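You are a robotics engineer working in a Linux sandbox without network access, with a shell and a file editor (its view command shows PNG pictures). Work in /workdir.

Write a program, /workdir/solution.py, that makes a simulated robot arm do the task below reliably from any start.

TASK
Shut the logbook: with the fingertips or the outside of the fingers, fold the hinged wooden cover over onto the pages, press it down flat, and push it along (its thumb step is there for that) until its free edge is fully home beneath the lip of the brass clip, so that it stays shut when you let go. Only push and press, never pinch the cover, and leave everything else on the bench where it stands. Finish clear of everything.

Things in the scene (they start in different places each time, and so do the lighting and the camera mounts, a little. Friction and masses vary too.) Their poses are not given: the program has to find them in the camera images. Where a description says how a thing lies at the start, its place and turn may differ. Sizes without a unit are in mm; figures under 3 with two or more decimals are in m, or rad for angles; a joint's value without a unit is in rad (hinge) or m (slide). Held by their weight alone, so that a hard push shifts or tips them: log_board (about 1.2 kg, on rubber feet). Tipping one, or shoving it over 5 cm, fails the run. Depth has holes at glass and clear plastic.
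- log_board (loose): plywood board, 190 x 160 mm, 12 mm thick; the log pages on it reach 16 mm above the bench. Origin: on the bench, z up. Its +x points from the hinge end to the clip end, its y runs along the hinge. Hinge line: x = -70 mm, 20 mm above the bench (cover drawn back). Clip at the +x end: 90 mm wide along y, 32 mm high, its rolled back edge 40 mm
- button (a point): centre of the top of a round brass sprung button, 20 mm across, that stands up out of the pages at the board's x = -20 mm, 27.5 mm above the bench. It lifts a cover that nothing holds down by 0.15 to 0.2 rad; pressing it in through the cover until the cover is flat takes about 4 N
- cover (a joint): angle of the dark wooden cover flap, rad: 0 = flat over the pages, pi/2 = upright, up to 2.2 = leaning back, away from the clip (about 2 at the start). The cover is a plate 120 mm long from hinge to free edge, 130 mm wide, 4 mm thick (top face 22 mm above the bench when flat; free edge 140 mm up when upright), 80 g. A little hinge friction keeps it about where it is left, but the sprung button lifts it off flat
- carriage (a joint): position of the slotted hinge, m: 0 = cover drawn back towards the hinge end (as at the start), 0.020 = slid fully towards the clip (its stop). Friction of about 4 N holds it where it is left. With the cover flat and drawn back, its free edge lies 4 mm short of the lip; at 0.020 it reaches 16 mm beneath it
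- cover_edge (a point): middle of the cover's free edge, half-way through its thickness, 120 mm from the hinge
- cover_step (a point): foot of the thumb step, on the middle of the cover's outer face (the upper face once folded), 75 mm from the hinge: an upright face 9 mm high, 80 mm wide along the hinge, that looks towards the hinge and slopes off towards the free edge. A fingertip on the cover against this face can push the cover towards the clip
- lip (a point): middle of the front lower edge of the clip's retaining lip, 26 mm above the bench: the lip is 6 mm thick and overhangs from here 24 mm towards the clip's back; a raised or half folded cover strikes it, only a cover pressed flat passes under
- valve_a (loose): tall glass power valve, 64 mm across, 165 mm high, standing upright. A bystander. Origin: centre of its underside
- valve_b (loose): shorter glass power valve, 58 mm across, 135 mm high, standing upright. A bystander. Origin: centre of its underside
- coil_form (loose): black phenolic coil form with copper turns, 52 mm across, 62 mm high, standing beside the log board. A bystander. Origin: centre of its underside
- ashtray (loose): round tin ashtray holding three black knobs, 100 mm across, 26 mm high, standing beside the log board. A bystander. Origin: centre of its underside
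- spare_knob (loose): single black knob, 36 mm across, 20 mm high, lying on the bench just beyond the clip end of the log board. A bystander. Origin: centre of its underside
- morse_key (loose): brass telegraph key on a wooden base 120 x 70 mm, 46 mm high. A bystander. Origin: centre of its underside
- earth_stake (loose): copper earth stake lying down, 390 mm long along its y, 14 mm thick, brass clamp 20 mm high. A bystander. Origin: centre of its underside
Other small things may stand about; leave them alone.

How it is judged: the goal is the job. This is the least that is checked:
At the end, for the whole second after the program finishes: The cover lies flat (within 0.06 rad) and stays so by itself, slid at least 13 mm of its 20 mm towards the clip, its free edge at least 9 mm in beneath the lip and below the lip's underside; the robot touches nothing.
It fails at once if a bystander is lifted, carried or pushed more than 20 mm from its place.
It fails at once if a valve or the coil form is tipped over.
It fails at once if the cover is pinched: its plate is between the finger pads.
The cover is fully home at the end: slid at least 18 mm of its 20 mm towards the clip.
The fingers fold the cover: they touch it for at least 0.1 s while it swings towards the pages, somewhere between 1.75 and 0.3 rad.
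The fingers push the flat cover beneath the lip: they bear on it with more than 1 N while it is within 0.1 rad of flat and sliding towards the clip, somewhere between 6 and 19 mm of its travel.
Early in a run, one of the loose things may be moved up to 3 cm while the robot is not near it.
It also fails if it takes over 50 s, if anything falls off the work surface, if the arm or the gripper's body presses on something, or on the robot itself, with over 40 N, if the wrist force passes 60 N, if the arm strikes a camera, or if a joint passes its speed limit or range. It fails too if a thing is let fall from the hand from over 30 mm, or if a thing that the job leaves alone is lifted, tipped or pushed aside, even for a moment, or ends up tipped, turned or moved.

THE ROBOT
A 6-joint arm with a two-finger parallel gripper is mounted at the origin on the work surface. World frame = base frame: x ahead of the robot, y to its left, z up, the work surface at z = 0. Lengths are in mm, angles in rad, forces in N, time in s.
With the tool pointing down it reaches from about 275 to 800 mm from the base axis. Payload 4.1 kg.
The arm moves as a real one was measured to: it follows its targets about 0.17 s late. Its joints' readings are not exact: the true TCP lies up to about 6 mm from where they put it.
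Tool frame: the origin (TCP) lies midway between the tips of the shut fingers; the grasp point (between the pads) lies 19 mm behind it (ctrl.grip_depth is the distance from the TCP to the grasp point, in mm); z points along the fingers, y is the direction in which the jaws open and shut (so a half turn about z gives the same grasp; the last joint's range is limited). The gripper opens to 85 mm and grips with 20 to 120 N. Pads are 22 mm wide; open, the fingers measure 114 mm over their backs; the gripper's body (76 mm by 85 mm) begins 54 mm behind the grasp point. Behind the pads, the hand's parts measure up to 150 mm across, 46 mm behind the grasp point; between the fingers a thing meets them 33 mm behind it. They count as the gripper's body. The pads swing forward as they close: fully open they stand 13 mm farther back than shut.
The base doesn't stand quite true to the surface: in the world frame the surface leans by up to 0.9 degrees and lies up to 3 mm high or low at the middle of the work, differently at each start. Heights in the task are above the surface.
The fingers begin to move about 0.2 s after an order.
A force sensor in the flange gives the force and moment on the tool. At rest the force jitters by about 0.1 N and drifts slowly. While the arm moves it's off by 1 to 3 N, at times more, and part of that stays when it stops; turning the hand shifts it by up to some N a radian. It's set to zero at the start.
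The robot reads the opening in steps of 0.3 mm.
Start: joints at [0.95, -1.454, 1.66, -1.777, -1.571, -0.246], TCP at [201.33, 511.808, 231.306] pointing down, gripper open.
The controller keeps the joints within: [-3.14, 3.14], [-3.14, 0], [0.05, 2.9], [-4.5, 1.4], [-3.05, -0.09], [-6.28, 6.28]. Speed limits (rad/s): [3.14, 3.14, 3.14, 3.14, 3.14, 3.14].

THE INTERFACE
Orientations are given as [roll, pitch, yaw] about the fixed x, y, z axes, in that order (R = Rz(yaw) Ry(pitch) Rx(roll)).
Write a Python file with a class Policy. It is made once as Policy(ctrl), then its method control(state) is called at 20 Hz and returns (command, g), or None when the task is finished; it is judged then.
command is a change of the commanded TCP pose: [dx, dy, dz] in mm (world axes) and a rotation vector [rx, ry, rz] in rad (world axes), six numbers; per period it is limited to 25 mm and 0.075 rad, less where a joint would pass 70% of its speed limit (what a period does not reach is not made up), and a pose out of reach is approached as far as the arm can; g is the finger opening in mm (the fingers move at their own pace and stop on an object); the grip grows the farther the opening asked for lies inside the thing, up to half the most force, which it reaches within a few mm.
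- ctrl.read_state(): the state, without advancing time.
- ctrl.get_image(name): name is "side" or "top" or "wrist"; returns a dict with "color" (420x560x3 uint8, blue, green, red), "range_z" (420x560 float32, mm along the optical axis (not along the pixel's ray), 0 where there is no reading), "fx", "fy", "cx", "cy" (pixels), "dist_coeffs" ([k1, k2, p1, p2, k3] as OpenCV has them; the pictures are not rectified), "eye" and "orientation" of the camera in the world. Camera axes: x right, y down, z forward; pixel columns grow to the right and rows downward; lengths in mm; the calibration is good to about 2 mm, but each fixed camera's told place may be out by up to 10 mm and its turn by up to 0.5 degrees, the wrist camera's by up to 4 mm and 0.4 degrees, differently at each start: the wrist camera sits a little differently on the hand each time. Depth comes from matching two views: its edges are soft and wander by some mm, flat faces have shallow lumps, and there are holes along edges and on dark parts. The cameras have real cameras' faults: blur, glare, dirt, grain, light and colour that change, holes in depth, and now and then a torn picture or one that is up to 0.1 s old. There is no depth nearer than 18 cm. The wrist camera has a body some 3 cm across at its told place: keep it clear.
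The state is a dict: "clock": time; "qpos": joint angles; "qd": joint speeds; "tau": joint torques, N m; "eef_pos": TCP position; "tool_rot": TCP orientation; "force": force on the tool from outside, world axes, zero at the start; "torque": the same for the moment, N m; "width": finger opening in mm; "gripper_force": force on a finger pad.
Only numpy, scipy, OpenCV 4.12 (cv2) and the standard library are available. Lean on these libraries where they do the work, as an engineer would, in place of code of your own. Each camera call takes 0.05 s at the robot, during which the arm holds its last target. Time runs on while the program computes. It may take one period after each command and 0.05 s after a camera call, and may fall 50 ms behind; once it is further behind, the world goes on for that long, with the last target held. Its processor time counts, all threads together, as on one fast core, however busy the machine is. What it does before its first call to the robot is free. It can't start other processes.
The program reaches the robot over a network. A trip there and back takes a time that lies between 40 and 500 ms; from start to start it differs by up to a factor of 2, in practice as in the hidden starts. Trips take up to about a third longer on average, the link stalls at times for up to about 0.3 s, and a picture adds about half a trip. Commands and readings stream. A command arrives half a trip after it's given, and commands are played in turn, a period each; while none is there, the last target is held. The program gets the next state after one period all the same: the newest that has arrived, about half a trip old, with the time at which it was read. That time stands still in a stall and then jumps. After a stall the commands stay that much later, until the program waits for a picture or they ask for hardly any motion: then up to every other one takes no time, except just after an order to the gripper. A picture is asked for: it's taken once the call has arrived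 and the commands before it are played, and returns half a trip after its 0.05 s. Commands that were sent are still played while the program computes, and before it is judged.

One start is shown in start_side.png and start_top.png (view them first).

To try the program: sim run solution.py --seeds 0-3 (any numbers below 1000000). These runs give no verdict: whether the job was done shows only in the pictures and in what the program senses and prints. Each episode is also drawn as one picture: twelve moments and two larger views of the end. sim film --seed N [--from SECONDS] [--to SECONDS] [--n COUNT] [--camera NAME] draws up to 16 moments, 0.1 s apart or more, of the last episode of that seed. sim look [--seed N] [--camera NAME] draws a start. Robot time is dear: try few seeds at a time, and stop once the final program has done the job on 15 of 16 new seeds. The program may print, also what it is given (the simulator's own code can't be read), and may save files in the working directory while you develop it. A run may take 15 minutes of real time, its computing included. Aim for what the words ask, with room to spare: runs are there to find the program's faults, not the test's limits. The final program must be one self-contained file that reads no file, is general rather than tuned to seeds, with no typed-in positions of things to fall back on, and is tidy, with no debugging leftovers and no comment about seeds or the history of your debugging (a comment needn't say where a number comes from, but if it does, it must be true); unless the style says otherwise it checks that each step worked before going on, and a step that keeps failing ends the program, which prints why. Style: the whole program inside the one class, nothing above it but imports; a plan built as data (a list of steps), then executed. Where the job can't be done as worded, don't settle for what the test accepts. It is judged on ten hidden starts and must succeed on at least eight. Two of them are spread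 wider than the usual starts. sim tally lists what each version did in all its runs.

View /workdir/start_side.png

View /workdir/start_top.png

```bash
cd /workdir; ls -la; sim --help; sim run --help; sim look --help; nproc; python3 -c "import matplotlib; print(1)"
```

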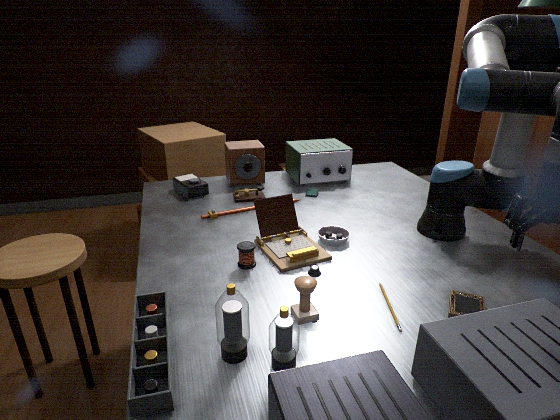

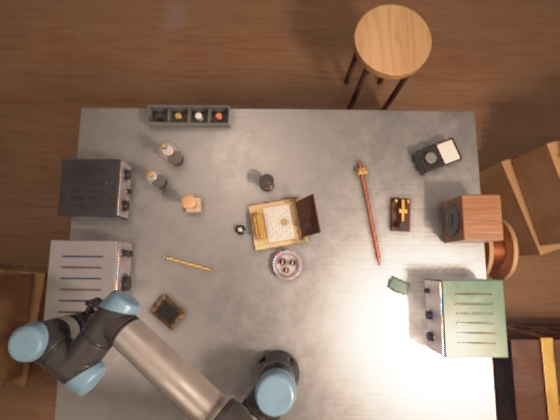

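```text
total 740
drwxr-xr-x  3 agent agent   4096 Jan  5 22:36 .
drwxr-xr-x 23 root  root    4096 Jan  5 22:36 ..
drwxr-xr-x  2 agent agent   4096 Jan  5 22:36 pics
-rw-r--r--  1 agent agent 457262 Jan  1  1970 start_side.png
-rw-r--r--  1 agent agent 283069 Jan  1  1970 start_top.png
usage: sim [-h] {run,look,film,tally} ...

positional arguments:
  {run,look,film,tally}

options:
  -h, --help            show this help message and exit
usage: sim run [-h] [--seeds SEEDS] [--film] program

positional arguments:
  program

options:
  -h, --help     show this help message and exit
  --seeds SEEDS
  --film
usage: sim look [-h] [--seed SEED] [--camera CAMERA]

options:
  -h, --help       show this help message and exit
  --seed SEED
  --camera CAMERA
4
Traceback (most recent call last):
  File "<string>", line 1, in <module>
    import matplotlib; print(1)
    ^^^^^^^^^^^^^^^^^
ModuleNotFoundError: No module named 'matplotlib'
```

```bash
cd /workdir; mkdir -p data; cat > probe.py <<'E'
import numpy as np, pickle, time
class Policy:
    def __init__(s,c): s.c=c
    def control(s,st):
        d={n:s.c.get_image(n) for n in("top","side","wrist")}
        d['st']=st
        print(st, s.c.read_state()['clock'], [a for a in dir(s.c) if a[0]!='_'])
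        for n in("top","side","wrist"): print(n,{k:v for k,v in d[n].items() if k not in('color','range_z')})
        name='data/s_%d.pkl'%(abs(d['top']['eye'][0]*1000)); print(name)
        pickle.dump(d,open(name,'wb'))
E
time sim run probe.py --seeds 0-7; ls data pics
```

```text
seed 0: ran (1.69 s)
  peaks (forces smoothed over 0.04 s; joint_speed as a share of its limit): {'wrist_N': 0.02, 'joint_speed': 0.0}
  printed:
    {'clock': 0.0, 'qpos': array([ 0.949896, -1.4535  ,  1.660008, -1.777296, -1.5708  , -0.246108]), 'qd': array([ 3.58403091e-04, -3.19670577e-04, -6.72632190e-04, -2.96497265e-04,
           -6.23588398e-04, -7.61129633e-06]), 'tau': array([-2.45391569e-02, -2.83264402e+01, -2.25911381e+01, -2.51679052e+00,
           -1.20155668e-02,  8.70709323e-03]), 'eef_pos': array([201.32936375, 511.80436955, 231.30185795]), 'tool_rot': array([3.14159112e+00, 8.97079868e-06, 1.19600400e+00]), 'force': array([0., 0., 0.]), 'torque': array([-7.12216829e-05, -1.00211183e-03,  6.06187869e-04]), 'gripper_force': 0.0, 'width': 85.488} 0.3667 ['MotionError', 'get_image', 'grip_depth', 'read_state']
    top {'fx': 378.0991666666667, 'fy': 377.6208333333334, 'cx': 283.57166666666666, 'cy': 209.75083333333333, 'dist_coeffs': array([-0.0562 ,  0.06441,  0.0006 ,  0.00081, -0.02084]), 'eye': array([ 340.94138539,  -26.54858341, 1347.31707679]), 'orientation': array([-2.97537076,  0.00794795, -1.56270655])}
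    side {'fx': 405.2241666666667, 'fy': 405.0491666666667, 'cx': 279.6808333333333, 'cy': 214.36499999999998, 'dist_coeffs': array([-7.390e-03, -5.318e-02, -5.800e-04,  2.000e-05,  3.621e-02]), 'eye': array([805.85645523, 994.08853776, 597.93223834]), 'orientation': array([-2.01445523e+00, -1.59732680e-03,  2.89655184e+00])}
    wrist {'fx': 379.24833333333333, 'fy': 380.24000000000007, 'cx': 279.5, 'cy': 209.5, 'dist_coeffs': array([-0.04536,  0.055  ,  0.     ,  0.     ,  0.     ]), 'eye': array([228.05988545, 571.53034841, 375.15520535]), 'orientation': array([ 2.87494122e+00,  1.53211251e-03, -3.75158887e-01])}
    data/s_340941.pkl
seed 1: ran (1.77 s)
  peaks (forces smoothed over 0.04 s; joint_speed as a share of its limit): {'wrist_N': 0.01, 'joint_speed': 0.0}
  printed:
    {'clock': 0.0, 'qpos': array([ 0.949896, -1.4535  ,  1.659996, -1.777296, -1.5708  , -0.246096]), 'qd': array([-2.42612424e-04, -2.02121754e-04, -1.04448502e-03,  3.00054900e-04,
            5.35091385e-05,  6.83928210e-04]), 'tau': array([-3.86744469e-01, -2.77912570e+01, -2.26668387e+01, -2.53751159e+00,
            4.38402845e-03,  2.03361622e-02]), 'eef_pos': array([201.33183352, 511.80782249, 231.307662  ]), 'tool_rot': array([ 3.14158820e+00, -2.66767054e-06,  1.19599200e+00]), 'force': array([0., 0., 0.]), 'torque': array([0.01161505, 0.00774292, 0.00437668]), 'gripper_force': 0.0, 'width': 85.488} 0.4333 ['MotionError', 'get_image', 'grip_depth', 'read_state']
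    top {'fx': 378.0991666666667, 'fy': 377.6208333333334, 'cx': 283.57166666666666, 'cy': 209.75083333333333, 'dist_coeffs': array([-0.0562 ,  0.06441,  0.0006 ,  0.00081, -0.02084]), 'eye': array([ 351.45044389,    7.97350098, 1325.80324003]), 'orientation': array([-2.98256382, -0.02239581, -1.5562018 ])}
    side {'fx': 405.2241666666667, 'fy': 405.0491666666667, 'cx': 279.6808333333333, 'cy': 214.36499999999998, 'dist_coeffs': array([-7.390e-03, -5.318e-02, -5.800e-04,  2.000e-05,  3.621e-02]), 'eye': array([829.50579561, 996.54238621, 578.82119977]), 'orientation': array([-1.98579626, -0.01056928,  2.86216723])}
    wrist {'fx': 379.24833333333333, 'fy': 380.24000000000007, 'cx': 279.5, 'cy': 209.5, 'dist_coeffs': array([-0.04536,  0.055  ,  0.     ,  0.     ,  0.     ]), 'eye': array([228.06415891, 571.52811459, 375.15601759]), 'orientation': array([ 2.87494125e+00,  1.53228400e-03, -3.75158676e-01])}
    data/s_351450.pkl
seed 2: ran (1.65 s)
  peaks (forces smoothed over 0.04 s; joint_speed as a share of its limit): {'wrist_N': 0.02, 'joint_speed': 0.0}
  printed:
    {'clock': 0.0, 'qpos': array([ 0.949908, -1.4535  ,  1.659996, -1.777296, -1.5708  , -0.246096]), 'qd': array([-3.23530014e-04, -4.09574891e-04,  7.18521617e-05,  5.28230469e-04,
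            4.56794735e-04, -6.81212857e-04]), 'tau': array([ 6.13079069e-02, -2.85043113e+01, -2.25713184e+01, -2.51183352e+00,
           -8.17974119e-03, -1.55615823e-02]), 'eef_pos': array([201.32569182, 511.81023843, 231.307662  ]), 'tool_rot': array([ 3.14158820e+00, -2.66767054e-06,  1.19600400e+00]), 'force': array([0., 0., 0.]), 'torque': array([-0.0001783 ,  0.00168741,  0.00127247]), 'gripper_force': 0.0, 'width': 85.488} 0.325 ['MotionError', 'get_image', 'grip_depth', 'read_state']
    top {'fx': 378.0991666666667, 'fy': 377.6208333333334, 'cx': 283.57166666666666, 'cy': 209.75083333333333, 'dist_coeffs': array([-0.0562 ,  0.06441,  0.0006 ,  0.00081, -0.02084]), 'eye': array([ 332.81133609,  -37.51234961, 1327.728084  ]), 'orientation': array([-2.97078412,  0.03968053, -1.56899707])}
    side {'fx': 405.2241666666667, 'fy': 405.0491666666667, 'cx': 279.6808333333333, 'cy': 214.36499999999998, 'dist_coeffs': array([-7.390e-03, -5.318e-02, -5.800e-04,  2.000e-05,  3.621e-02]), 'eye': array([ 806.81962848, 1003.22328746,  602.7179349 ]), 'orientation': array([-2.00864071, -0.01504518,  2.89657815])}
    wrist {'fx': 379.24833333333333, 'fy': 380.24000000000007, 'cx': 279.5, 'cy': 209.5, 'dist_coeffs': array([-0.04536,  0.055  ,  0.     ,  0.     ,  0.     ]), 'eye': array([228.07582213, 571.52426928, 375.16015096]), 'orientation': array([ 2.87494132e+00,  1.53217893e-03, -3.75158970e-01])}
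    data/s_332811.pkl
seed 3: ran (1.77 s)
  peaks (forces smoothed over 0.04 s; joint_speed as a share of its limit): {'wrist_N': 0.02, 'joint_speed': 0.0}
  printed:
    {'clock': 0.0, 'qpos': array([ 0.949896, -1.4535  ,  1.659996, -1.777296, -1.5708  , -0.246096]), 'qd': array([-3.62222495e-04,  1.39693713e-04,  6.84949244e-04,  5.17815895e-04,
            9.20064528e-05, -9.83995008e-05]), 'tau': array([ 4.57732480e-01, -2.86190233e+01, -2.25614771e+01, -2.48347887e+00,
            2.39700733e-02, -3.03940479e-03]), 'eef_pos': array([201.33183352, 511.80782249, 231.307662  ]), 'tool_rot': array([ 3.14158820e+00, -2.66767054e-06,  1.19599200e+00]), 'force': array([0., 0., 0.]), 'torque': array([-0.00914388,  0.00143218,  0.00697061]), 'gripper_force': 0.0, 'width': 85.488} 0.4417 ['MotionError', 'get_image', 'grip_depth', 'read_state']
    top {'fx': 378.0991666666667, 'fy': 377.6208333333334, 'cx': 283.57166666666666, 'cy': 209.75083333333333, 'dist_coeffs': array([-0.0562 ,  0.06441,  0.0006 ,  0.00081, -0.02084]), 'eye': array([ 344.53944691,  -32.81840693, 1355.846769  ]), 'orientation': array([-2.99760894,  0.0052789 , -1.55576366])}
    side {'fx': 405.2241666666667, 'fy': 405.0491666666667, 'cx': 279.6808333333333, 'cy': 214.36499999999998, 'dist_coeffs': array([-7.390e-03, -5.318e-02, -5.800e-04,  2.000e-05,  3.621e-02]), 'eye': array([ 814.32819719, 1010.8655285 ,  587.69971126]), 'orientation': array([-2.01320922,  0.00506305,  2.86825562])}
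    wrist {'fx': 379.24833333333333, 'fy': 380.24000000000007, 'cx': 279.5, 'cy': 209.5, 'dist_coeffs': array([-0.04536,  0.055  ,  0.     ,  0.     ,  0.     ]), 'eye': array([228.06437359, 571.5271865 , 375.15528225]), 'orientation': array([ 2.87494118e+00,  1.53226333e-03, -3.75159158e-01])}
    data/s_344539.pkl
seed 4: ran (1.67 s)
  peaks (forces smoothed over 0.04 s; joint_speed as a share of its limit): {'wrist_N': 0.02, 'joint_speed': 0.0}
  printed:
    {'clock': 0.0, 'qpos': array([ 0.949896, -1.4535  ,  1.659996, -1.777296, -1.5708  , -0.246096]), 'qd': array([-3.73426122e-05, -2.15698926e-04,  2.18139652e-04, -8.65022866e-04,
           -3.00184501e-04,  5.44345874e-04]), 'tau': array([-2.72681567e-01, -2.78525588e+01, -2.26805789e+01, -2.53155220e+00,
           -3.05431228e-02, -1.19223176e-02]), 'eef_pos': array([201.33183352, 511.80782249, 231.307662  ]), 'tool_rot': array([ 3.14158820e+00, -2.66767054e-06,  1.19599200e+00]), 'force': array([0., 0., 0.]), 'torque': array([ 0.00162205, -0.00303378,  0.0141966 ]), 'gripper_force': 0.0, 'width': 85.488} 0.3417 ['MotionError', 'get_image', 'grip_depth', 'read_state']
    top {'fx': 378.0991666666667, 'fy': 377.6208333333334, 'cx': 283.57166666666666, 'cy': 209.75083333333333, 'dist_coeffs': array([-0.0562 ,  0.06441,  0.0006 ,  0.00081, -0.02084]), 'eye': array([ 364.38931285,  -19.30380275, 1350.12484587]), 'orientation': array([-2.98394906e+00,  2.29975667e-03, -1.60049969e+00])}
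    side {'fx': 405.2241666666667, 'fy': 405.0491666666667, 'cx': 279.6808333333333, 'cy': 214.36499999999998, 'dist_coeffs': array([-7.390e-03, -5.318e-02, -5.800e-04,  2.000e-05,  3.621e-02]), 'eye': array([ 803.76339859, 1007.70822906,  579.52805305]), 'orientation': array([-2.00654571e+00,  2.21225696e-03,  2.91246032e+00])}
    wrist {'fx': 379.24833333333333, 'fy': 380.24000000000007, 'cx': 279.5, 'cy': 209.5, 'dist_coeffs': array([-0.04536,  0.055  ,  0.     ,  0.     ,  0.     ]), 'eye': array([228.06243773, 571.52906718, 375.15574871]), 'orientation': array([ 2.87494120e+00,  1.53228307e-03, -3.75158878e-01])}
    data/s_364389.pkl
seed 5: ran (1.64 s)
  peaks (forces smoothed over 0.04 s; joint_speed as a share of its limit): {'wrist_N': 0.03, 'joint_speed': 0.0}
  printed:
    {'clock': 0.0, 'qpos': array([ 0.949896, -1.4535  ,  1.659996, -1.777308, -1.5708  , -0.246108]), 'qd': array([ 3.28808956e-04,  1.01302375e-03, -3.22826940e-04, -5.10454483e-04,
            2.89324450e-04, -8.78353954e-06]), 'tau': array([-4.30574173e-02, -2.85732153e+01, -2.25949329e+01, -2.49237454e+00,
           -3.98151987e-02,  1.01330839e-02]), 'eef_pos': array([201.33374218, 511.81049093, 231.30886203]), 'tool_rot': array([ 3.14158527e+00, -1.43060328e-05,  1.19600400e+00]), 'force': array([0., 0., 0.]), 'torque': array([-0.01366268, -0.00480531, -0.00116562]), 'gripper_force': 0.0, 'width': 85.488} 0.325 ['MotionError', 'get_image', 'grip_depth', 'read_state']
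    top {'fx': 378.0991666666667, 'fy': 377.6208333333334, 'cx': 283.57166666666666, 'cy': 209.75083333333333, 'dist_coeffs': array([-0.0562 ,  0.06441,  0.0006 ,  0.00081, -0.02084]), 'eye': array([ 341.29555359,  -32.81635725, 1353.28477875]), 'orientation': array([-2.98302796,  0.00761861, -1.58037011])}
    side {'fx': 405.2241666666667, 'fy': 405.0491666666667, 'cx': 279.6808333333333, 'cy': 214.36499999999998, 'dist_coeffs': array([-7.390e-03, -5.318e-02, -5.800e-04,  2.000e-05,  3.621e-02]), 'eye': array([810.21042516, 987.37204634, 615.68906645]), 'orientation': array([-2.02340625,  0.01209282,  2.8629611 ])}
    wrist {'fx': 379.24833333333333, 'fy': 380.24000000000007, 'cx': 279.5, 'cy': 209.5, 'dist_coeffs': array([-0.04536,  0.055  ,  0.     ,  0.     ,  0.     ]), 'eye': array([228.07318733, 571.5253525 , 375.15934794]), 'orientation': array([ 2.87494126e+00,  1.53218411e-03, -3.75158920e-01])}
    data/s_341295.pkl
seed 6: ran (1.78 s)
  peaks (forces smoothed over 0.04 s; joint_speed as a share of its limit): {'wrist_N': 0.02, 'joint_speed': 0.0}
  printed:
    {'clock': 0.0, 'qpos': array([ 0.949896, -1.4535  ,  1.659996, -1.777296, -1.5708  , -0.246096]), 'qd': array([-6.08085389e-04,  8.50602313e-04, -2.86609485e-04, -1.04375970e-03,
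           -9.74881857e-05,  3.78380278e-04]), 'tau': array([-3.56618079e-01, -2.79780231e+01, -2.26570507e+01, -2.50576620e+00,
            2.31624277e-03,  9.72425531e-03]), 'eef_pos': array([201.33183352, 511.80782249, 231.307662  ]), 'tool_rot': array([ 3.14158820e+00, -2.66767054e-06,  1.19599200e+00]), 'force': array([0., 0., 0.]), 'torque': array([ 0.00168989, -0.00914328,  0.00630463]), 'gripper_force': 0.0, 'width': 85.488} 0.45 ['MotionError', 'get_image', 'grip_depth', 'read_state']
    top {'fx': 378.0991666666667, 'fy': 377.6208333333334, 'cx': 283.57166666666666, 'cy': 209.75083333333333, 'dist_coeffs': array([-0.0562 ,  0.06441,  0.0006 ,  0.00081, -0.02084]), 'eye': array([ 345.1304301 ,  -12.93082939, 1328.52538009]), 'orientation': array([-2.96599904, -0.01283878, -1.55081417])}
    side {'fx': 405.2241666666667, 'fy': 405.0491666666667, 'cx': 279.6808333333333, 'cy': 214.36499999999998, 'dist_coeffs': array([-7.390e-03, -5.318e-02, -5.800e-04,  2.000e-05,  3.621e-02]), 'eye': array([ 811.76910015, 1025.01180856,  578.95543712]), 'orientation': array([-2.00242456, -0.00397109,  2.88743743])}
    wrist {'fx': 379.24833333333333, 'fy': 380.24000000000007, 'cx': 279.5, 'cy': 209.5, 'dist_coeffs': array([-0.04536,  0.055  ,  0.     ,  0.     ,  0.     ]), 'eye': array([228.06360089, 571.52770881, 375.15532668]), 'orientation': array([ 2.87494123e+00,  1.53228047e-03, -3.75158696e-01])}
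    data/s_345130.pkl
seed 7: ran (1.72 s)
  peaks (forces smoothed over 0.04 s; joint_speed as a share of its limit): {'wrist_N': 0.02, 'joint_speed': 0.0}
  printed:
    {'clock': 0.0, 'qpos': array([ 0.949896, -1.4535  ,  1.659996, -1.777308, -1.5708  , -0.246108]), 'qd': array([-4.37244264e-04, -6.16687297e-05, -3.03987169e-04,  7.50954027e-04,
           -2.32415210e-04, -2.67680999e-04]), 'tau': array([ 1.92984039e-01, -2.86523210e+01, -2.25650430e+01, -2.45527062e+00,
           -2.07942642e-02, -3.02364497e-02]), 'eef_pos': array([201.33374218, 511.81049093, 231.30886203]), 'tool_rot': array([ 3.14158527e+00, -1.43060328e-05,  1.19600400e+00]), 'force': array([0., 0., 0.]), 'torque': array([ 0.01077467, -0.00375559, -0.00994829]), 'gripper_force': 0.0, 'width': 85.488} 0.4 ['MotionError', 'get_image', 'grip_depth', 'read_state']
    top {'fx': 378.0991666666667, 'fy': 377.6208333333334, 'cx': 283.57166666666666, 'cy': 209.75083333333333, 'dist_coeffs': array([-0.0562 ,  0.06441,  0.0006 ,  0.00081, -0.02084]), 'eye': array([ 309.49114523,  -32.25792176, 1332.49092654]), 'orientation': array([-2.94683121,  0.02210235, -1.53936242])}
    side {'fx': 405.2241666666667, 'fy': 405.0491666666667, 'cx': 279.6808333333333, 'cy': 214.36499999999998, 'dist_coeffs': array([-7.390e-03, -5.318e-02, -5.800e-04,  2.000e-05,  3.621e-02]), 'eye': array([793.20638397, 988.14461735, 598.53486931]), 'orientation': array([-2.0287457 ,  0.02946919,  2.87935182])}
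    wrist {'fx': 379.24833333333333, 'fy': 380.24000000000007, 'cx': 279.5, 'cy': 209.5, 'dist_coeffs': array([-0.04536,  0.055  ,  0.     ,  0.     ,  0.     ]), 'eye': array([228.06418877, 571.52575497, 375.15407385]), 'orientation': array([ 2.87494124e+00,  1.53226690e-03, -3.75158698e-01])}
    data/s_309491.pkl
8 run
data:
s_309491.pkl
s_332811.pkl
s_340941.pkl
s_341295.pkl
s_344539.pkl
s_345130.pkl
s_351450.pkl
s_364389.pkl

pics:

real	0m8.611s
user	0m0.022s
sys	0m0.004s
```

```bash
cd /workdir; cat > v.py <<'E'
import numpy as np,cv2,pickle,glob
from scipy.spatial.transform import Rotation as R
def cloud(im):
    K=np.array([[im['fx'],0,im['cx']],[0,im['fy'],im['cy']],[0,0,1]])
    u,v=np.meshgrid(np.arange(560.),np.arange(420.))
    n=cv2.undistortPoints(np.dstack([u,v]).reshape(-1,1,2),K,im['dist_coeffs']).reshape(420,560,2)
    p=np.dstack([n,np.ones((420,560))])*im['range_z'][...,None]
    return p@R.from_euler('xyz',im['orientation']).as_matrix().T+im['eye']
def hm(im,lo=-15,hi=60):
    z=cloud(im)[...,2]; c=cv2.applyColorMap(np.clip((z-lo)/(hi-lo)*255,0,255).astype('u1'),cv2.COLORMAP_TURBO); c[im['range_z']==0]=0; return c
if __name__=='__main__':
    ds=[pickle.load(open('data/s_%d.pkl'%i,'rb')) for i in(340941,351450,332811,344539,364389,341295,345130,309491)]
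    t=[d['top']['color'][70:400,30:530] for d in ds]
    cv2.imwrite('a.png',np.vstack([np.hstack(t[:3]),np.hstack(t[3:6]),np.hstack(t[6:]+[ds[0]['wrist']['color'][90:,30:530]])]))
    t=[hm(d['top'])[70:400,30:530] for d in ds]
    cv2.imwrite('b.png',np.vstack([np.hstack(t[:3]),np.hstack(t[3:6]),np.hstack(t[6:]+[hm(ds[0]['side'])[90:,30:530]])]))
E
python3 v.py
```

View /workdir/a.png

View /workdir/b.png

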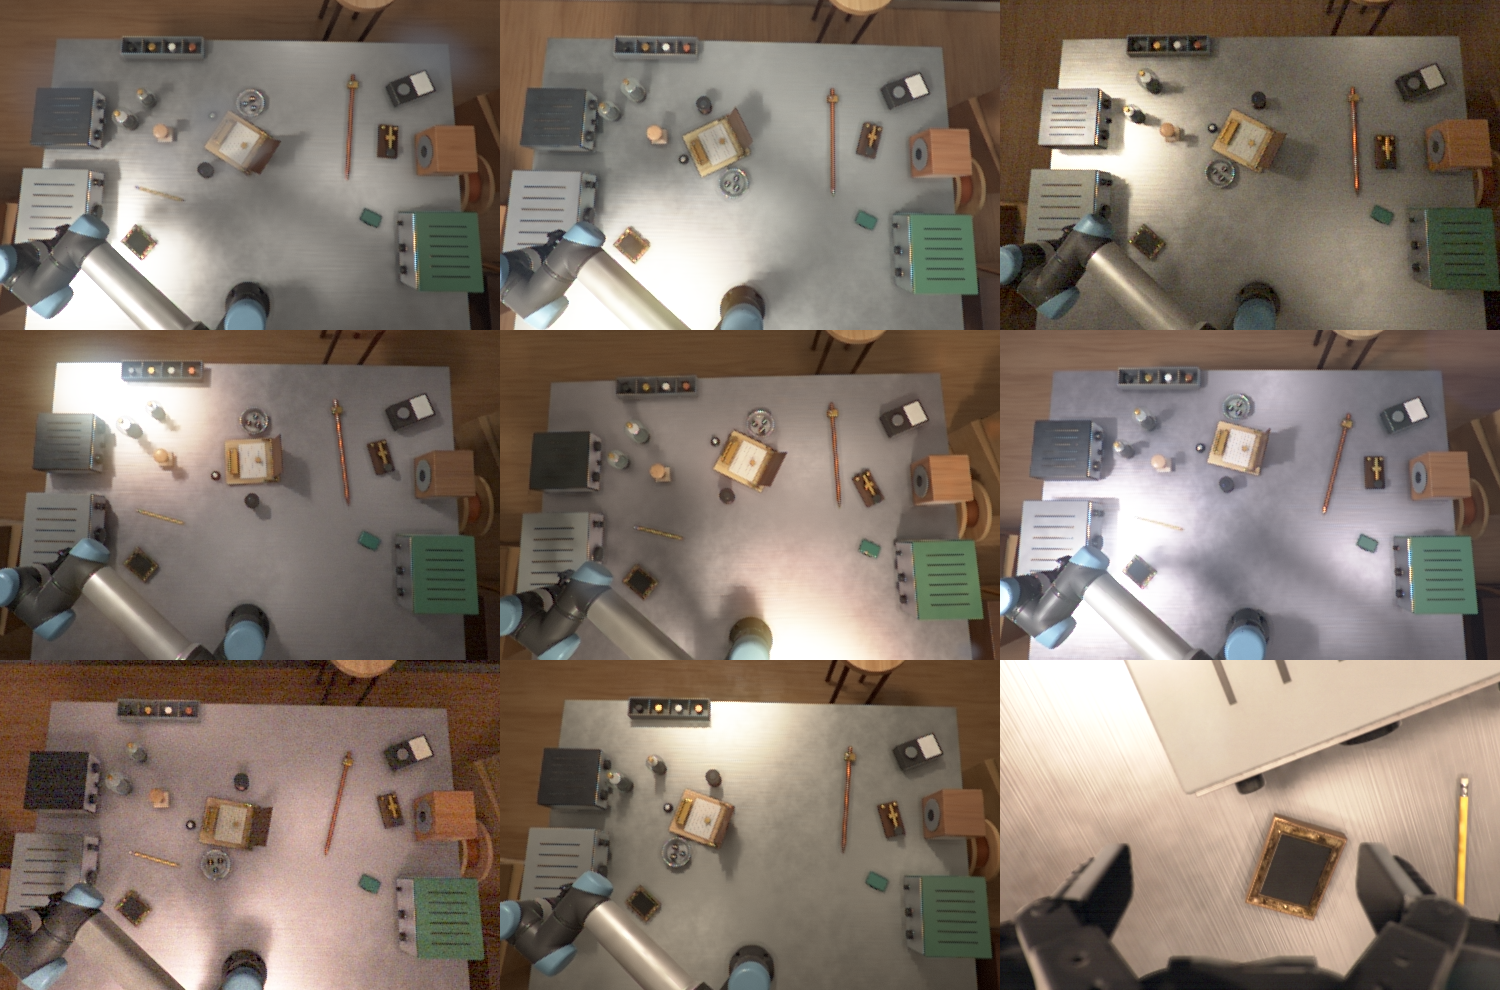

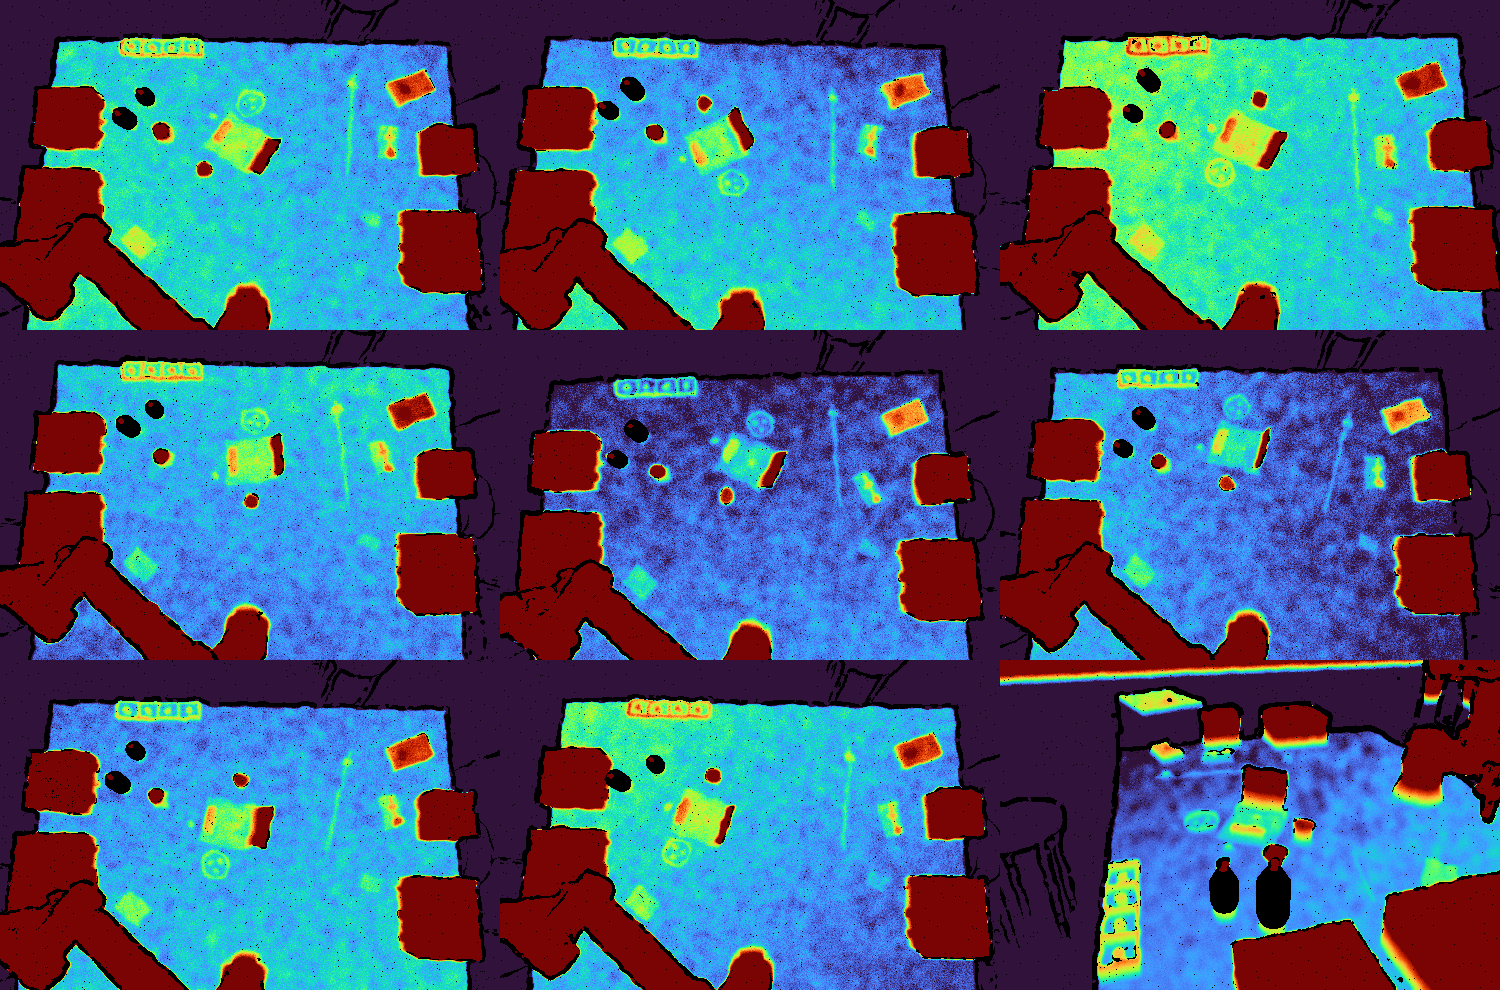

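```bash
cd /workdir; cat > probe2.py <<'E'
import numpy as np, cv2, pickle, time
from scipy.spatial.transform import Rotation
class Policy:
    def __init__(s,c):
        s.ctrl=c; s.gen=s.run()
    def control(s,st):
        s.state=st
        return next(s.gen,None)
    @staticmethod
    def cloud(im):
        K=np.array([[im['fx'],0,im['cx']],[0,im['fy'],im['cy']],[0,0,1]])
        v,u=np.nonzero(im['range_z']>0)
        n=cv2.undistortPoints(np.c_[u,v].astype('f4')[:,None],K,im['dist_coeffs'])[:,0]
        p=np.c_[n,np.ones(len(n))]*im['range_z'][v,u,None]
        return Rotation.from_euler('xyz',im['orientation']).apply(p)+im['eye']
    @staticmethod
    def plane(p):
        p=p[::7]; p=p[abs(p[:,2])<35]; A=np.c_[p[:,:2],np.ones(len(p))]
        c=np.array([0,0,np.percentile(p[:,2],35)])
        for tol in(12,8,6,4,4):
            k=abs(p[:,2]-A@c)<tol; c=np.linalg.lstsq(A[k],p[k,2],rcond=None)[0]
        return c
    def coarse(s,im):
        p=s.cloud(im); cell=5; lo=np.array([100,-800]); n=(170,320)
        ij=np.round((p[:,:2]-lo)/cell).astype(int); k=((ij>=0)&(ij<n)).all(1); p=p[k]; ij=ij[k]
        c=s.plane(p); h=np.clip(p[:,2]-p[:,:2]@c[:2]-c[2],-30,60)
        f=ij[:,0]*n[1]+ij[:,1]
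        S=cv2.GaussianBlur(np.bincount(f,h,n[0]*n[1]).reshape(n),(0,0),.7); W=cv2.GaussianBlur(np.bincount(f,None,n[0]*n[1]).reshape(n)*1.,(0,0),.7)
        H=(S/np.maximum(W,1e-6)).astype('f4'); V=(W>.15).astype('f4')
        g=np.arange(-30,31)*cell; X,Y=np.meshgrid(g,g,indexing='ij'); res=[]
        for a in np.radians(np.arange(-180,180,6)):
            x=X*np.cos(a)+Y*np.sin(a); y=abs(-X*np.sin(a)+Y*np.cos(a))
            T=np.zeros(x.shape,'f4'); T[(abs(x)<95)&(y<80)]=14; T[(x>54)&(x<86)&(y<45)]=33; cov=(x>-108)&(x<-88)&(y<60); T[cov]=60
            M=(((x>-65)&(x<115)&(y<100))|cov|((x>-125)&(x<0)&(y>85)&(y<100))).astype('f4')
            F=lambda A,B:cv2.filter2D(A,-1,B,borderType=cv2.BORDER_CONSTANT)
            w=F(V,M); e=(F(V*H*H,M)-2*F(V*H,M*T)+F(V,M*T*T)+(M.sum()-w)*225)/M.sum()
            i=np.unravel_index(e.argmin(),n); res.append((np.sqrt(e[i]),*(lo+np.array(i)*cell),a))
        res=np.array(res); b=res[res[:,0].argmin()]
        o=res[(abs(res[:,3]-b[3])>.6)]; print(b.round(2),o[o[:,0].argmin()].round(2),c)
        return b[1:]
    def move(s,p,yaw,v=300):
        d=np.r_[p-s.p,0,0,yaw-s.yaw]; n=int(max(np.linalg.norm(d[:3])/v,abs(d[5])/.8,.3)*20)+1
        for w in np.diff((1-np.cos(np.linspace(0,np.pi,n+1)))/2): yield d*w,s.g
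        s.p=p;s.yaw=yaw
        for i in range(20): yield np.zeros(6),s.g
    def run(s):
        s.p=s.state['eef_pos'].copy(); s.yaw=s.state['tool_rot'][2]; s.g=85
        top=s.ctrl.get_image('top'); x,y,a=s.coarse(top); u=np.array([np.cos(a),np.sin(a),0])
        yield from s.move(np.array([x,y,230])-40*u,a)
        d={'top':top,'c':(x,y,a),'w':[s.ctrl.get_image('wrist') for i in range(2)],'st':s.state}
        print(s.state['clock'],s.state['eef_pos']-s.p,s.state['force'])
        s.g=0
        yield from s.move(np.array([x,y,190])-30*u,a)
        d['w'].append(s.ctrl.get_image('wrist'))
        pickle.dump(d,open('data/w_%d.pkl'%(top['eye'][0]*1000),'wb'))
if __name__=='__main__':
    import glob
    for f in glob.glob('data/s_*'):
        t=time.process_time();Policy(None).coarse(pickle.load(open(f,'rb'))['top']);print(time.process_time()-t)
E
python3 probe2.py && sim run probe2.py --seeds 0-3 && python3 - <<'E'
from v import *
ds=[pickle.load(open(f,'rb')) for f in sorted(glob.glob('data/w_*'))]
cv2.imwrite('a.png',np.vstack([np.hstack([d['w'][0]['color'],hm(d['w'][0],-5,45),d['w'][2]['color']]) for d in ds]))
E
```

View /workdir/a.png

```text
[  5.24 620.     0.     1.15] [  11.84  495.   -510.      1.78] [-1.13958371e-02 -1.03385550e-03 -1.87366995e+00]
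1.0958317649999998
[  6.09 645.    40.     1.36] [ 12.16 945.   400.     2.72] [-7.36103913e-04  1.26991410e-02 -4.81663373e+00]
0.9974717040000001
[  4.17 495.    55.     1.47] [ 12.02 945.   405.     2.83] [-9.28059441e-03 -1.96586858e-03  6.30224981e+00]
1.0191982450000001
[  4.27 545.   115.     2.09] [  10.44  545.   -495.      1.36] [-1.32826035e-02  6.45421849e-03  7.35186074e+00]
1.0335401550000003
[  3.99 555.    40.     1.05] [ 12.16 945.   265.    -2.83] [-4.39894447e-03  8.26739839e-03  7.08162764e+00]
1.035956005
[  5.53 500.   195.     1.26] [ 11.75 945.   265.    -2.93] [ 0.01233964  0.01108658 -1.92369465]
1.0209128659999998
[  4.55 575.   -15.     1.68] [ 11.82 945.   260.    -2.93] [ 1.19630230e-02 -2.59747663e-03 -3.47984418e+00]
1.0172997129999999
[  3.99 560.    40.     1.15] [  10.49  505.   -510.      1.78] [2.83660055e-03 1.26728726e-02 9.11890837e+00]
1.0134724210000003
seed 0: ran (7.08 s, 0.85 s of it while the program computed)
  peaks (forces smoothed over 0.04 s; joint_speed as a share of its limit): {'wrist_N': 0.9, 'joint_speed': 0.33}
  printed:
    [  3.99 555.    40.     1.05] [ 12.16 945.   265.    -2.83] [-4.39894447e-03  8.26739839e-03  7.08162764e+00]
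    4.0083 [-0.00143043  0.00010171 -0.00104404] [ 0.18183752  0.55216043 -0.11301099]
seed 1: ran (7.02 s, 0.84 s of it while the program computed)
  peaks (forces smoothed over 0.04 s; joint_speed as a share of its limit): {'wrist_N': 0.98, 'joint_speed': 0.53}
  printed:
    [  4.27 545.   115.     2.09] [  10.44  545.   -495.      1.36] [-1.32826035e-02  6.45421849e-03  7.35186074e+00]
    3.8667 [-0.00063679  0.00309628  0.00019939] [ 2.17947541  5.35247793 -0.26604837]
seed 2: ran (7.04 s, 0.87 s of it while the program computed)
  peaks (forces smoothed over 0.04 s; joint_speed as a share of its limit): {'wrist_N': 0.99, 'joint_speed': 0.33}
  printed:
    [  3.99 560.    40.     1.15] [  10.49  505.   -510.      1.78] [2.83660055e-03 1.26728726e-02 9.11890837e+00]
    4.0167 [ 0.00233001 -0.00494376 -0.00080002] [ 0.21903843 -0.62225675  0.16772144]
seed 3: ran (7.42 s, 0.82 s of it while the program computed)
  peaks (forces smoothed over 0.04 s; joint_speed as a share of its limit): {'wrist_N': 1.01, 'joint_speed': 0.42}
  printed:
    [  4.55 575.   -15.     1.68] [ 11.82 945.   260.    -2.93] [ 1.19630230e-02 -2.59747663e-03 -3.47984418e+00]
    4.25 [-0.00018374  0.00174319 -0.00139735] [-1.61233747  0.88171069 -1.14503622]
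seed 0 drawn, picture: /workdir/pics/film_12_0.png
seed 1 drawn, picture: /workdir/pics/film_12_1.png
seed 2 drawn, picture: /workdir/pics/film_12_2.png
seed 3 drawn, picture: /workdir/pics/film_12_3.png
4 run
```

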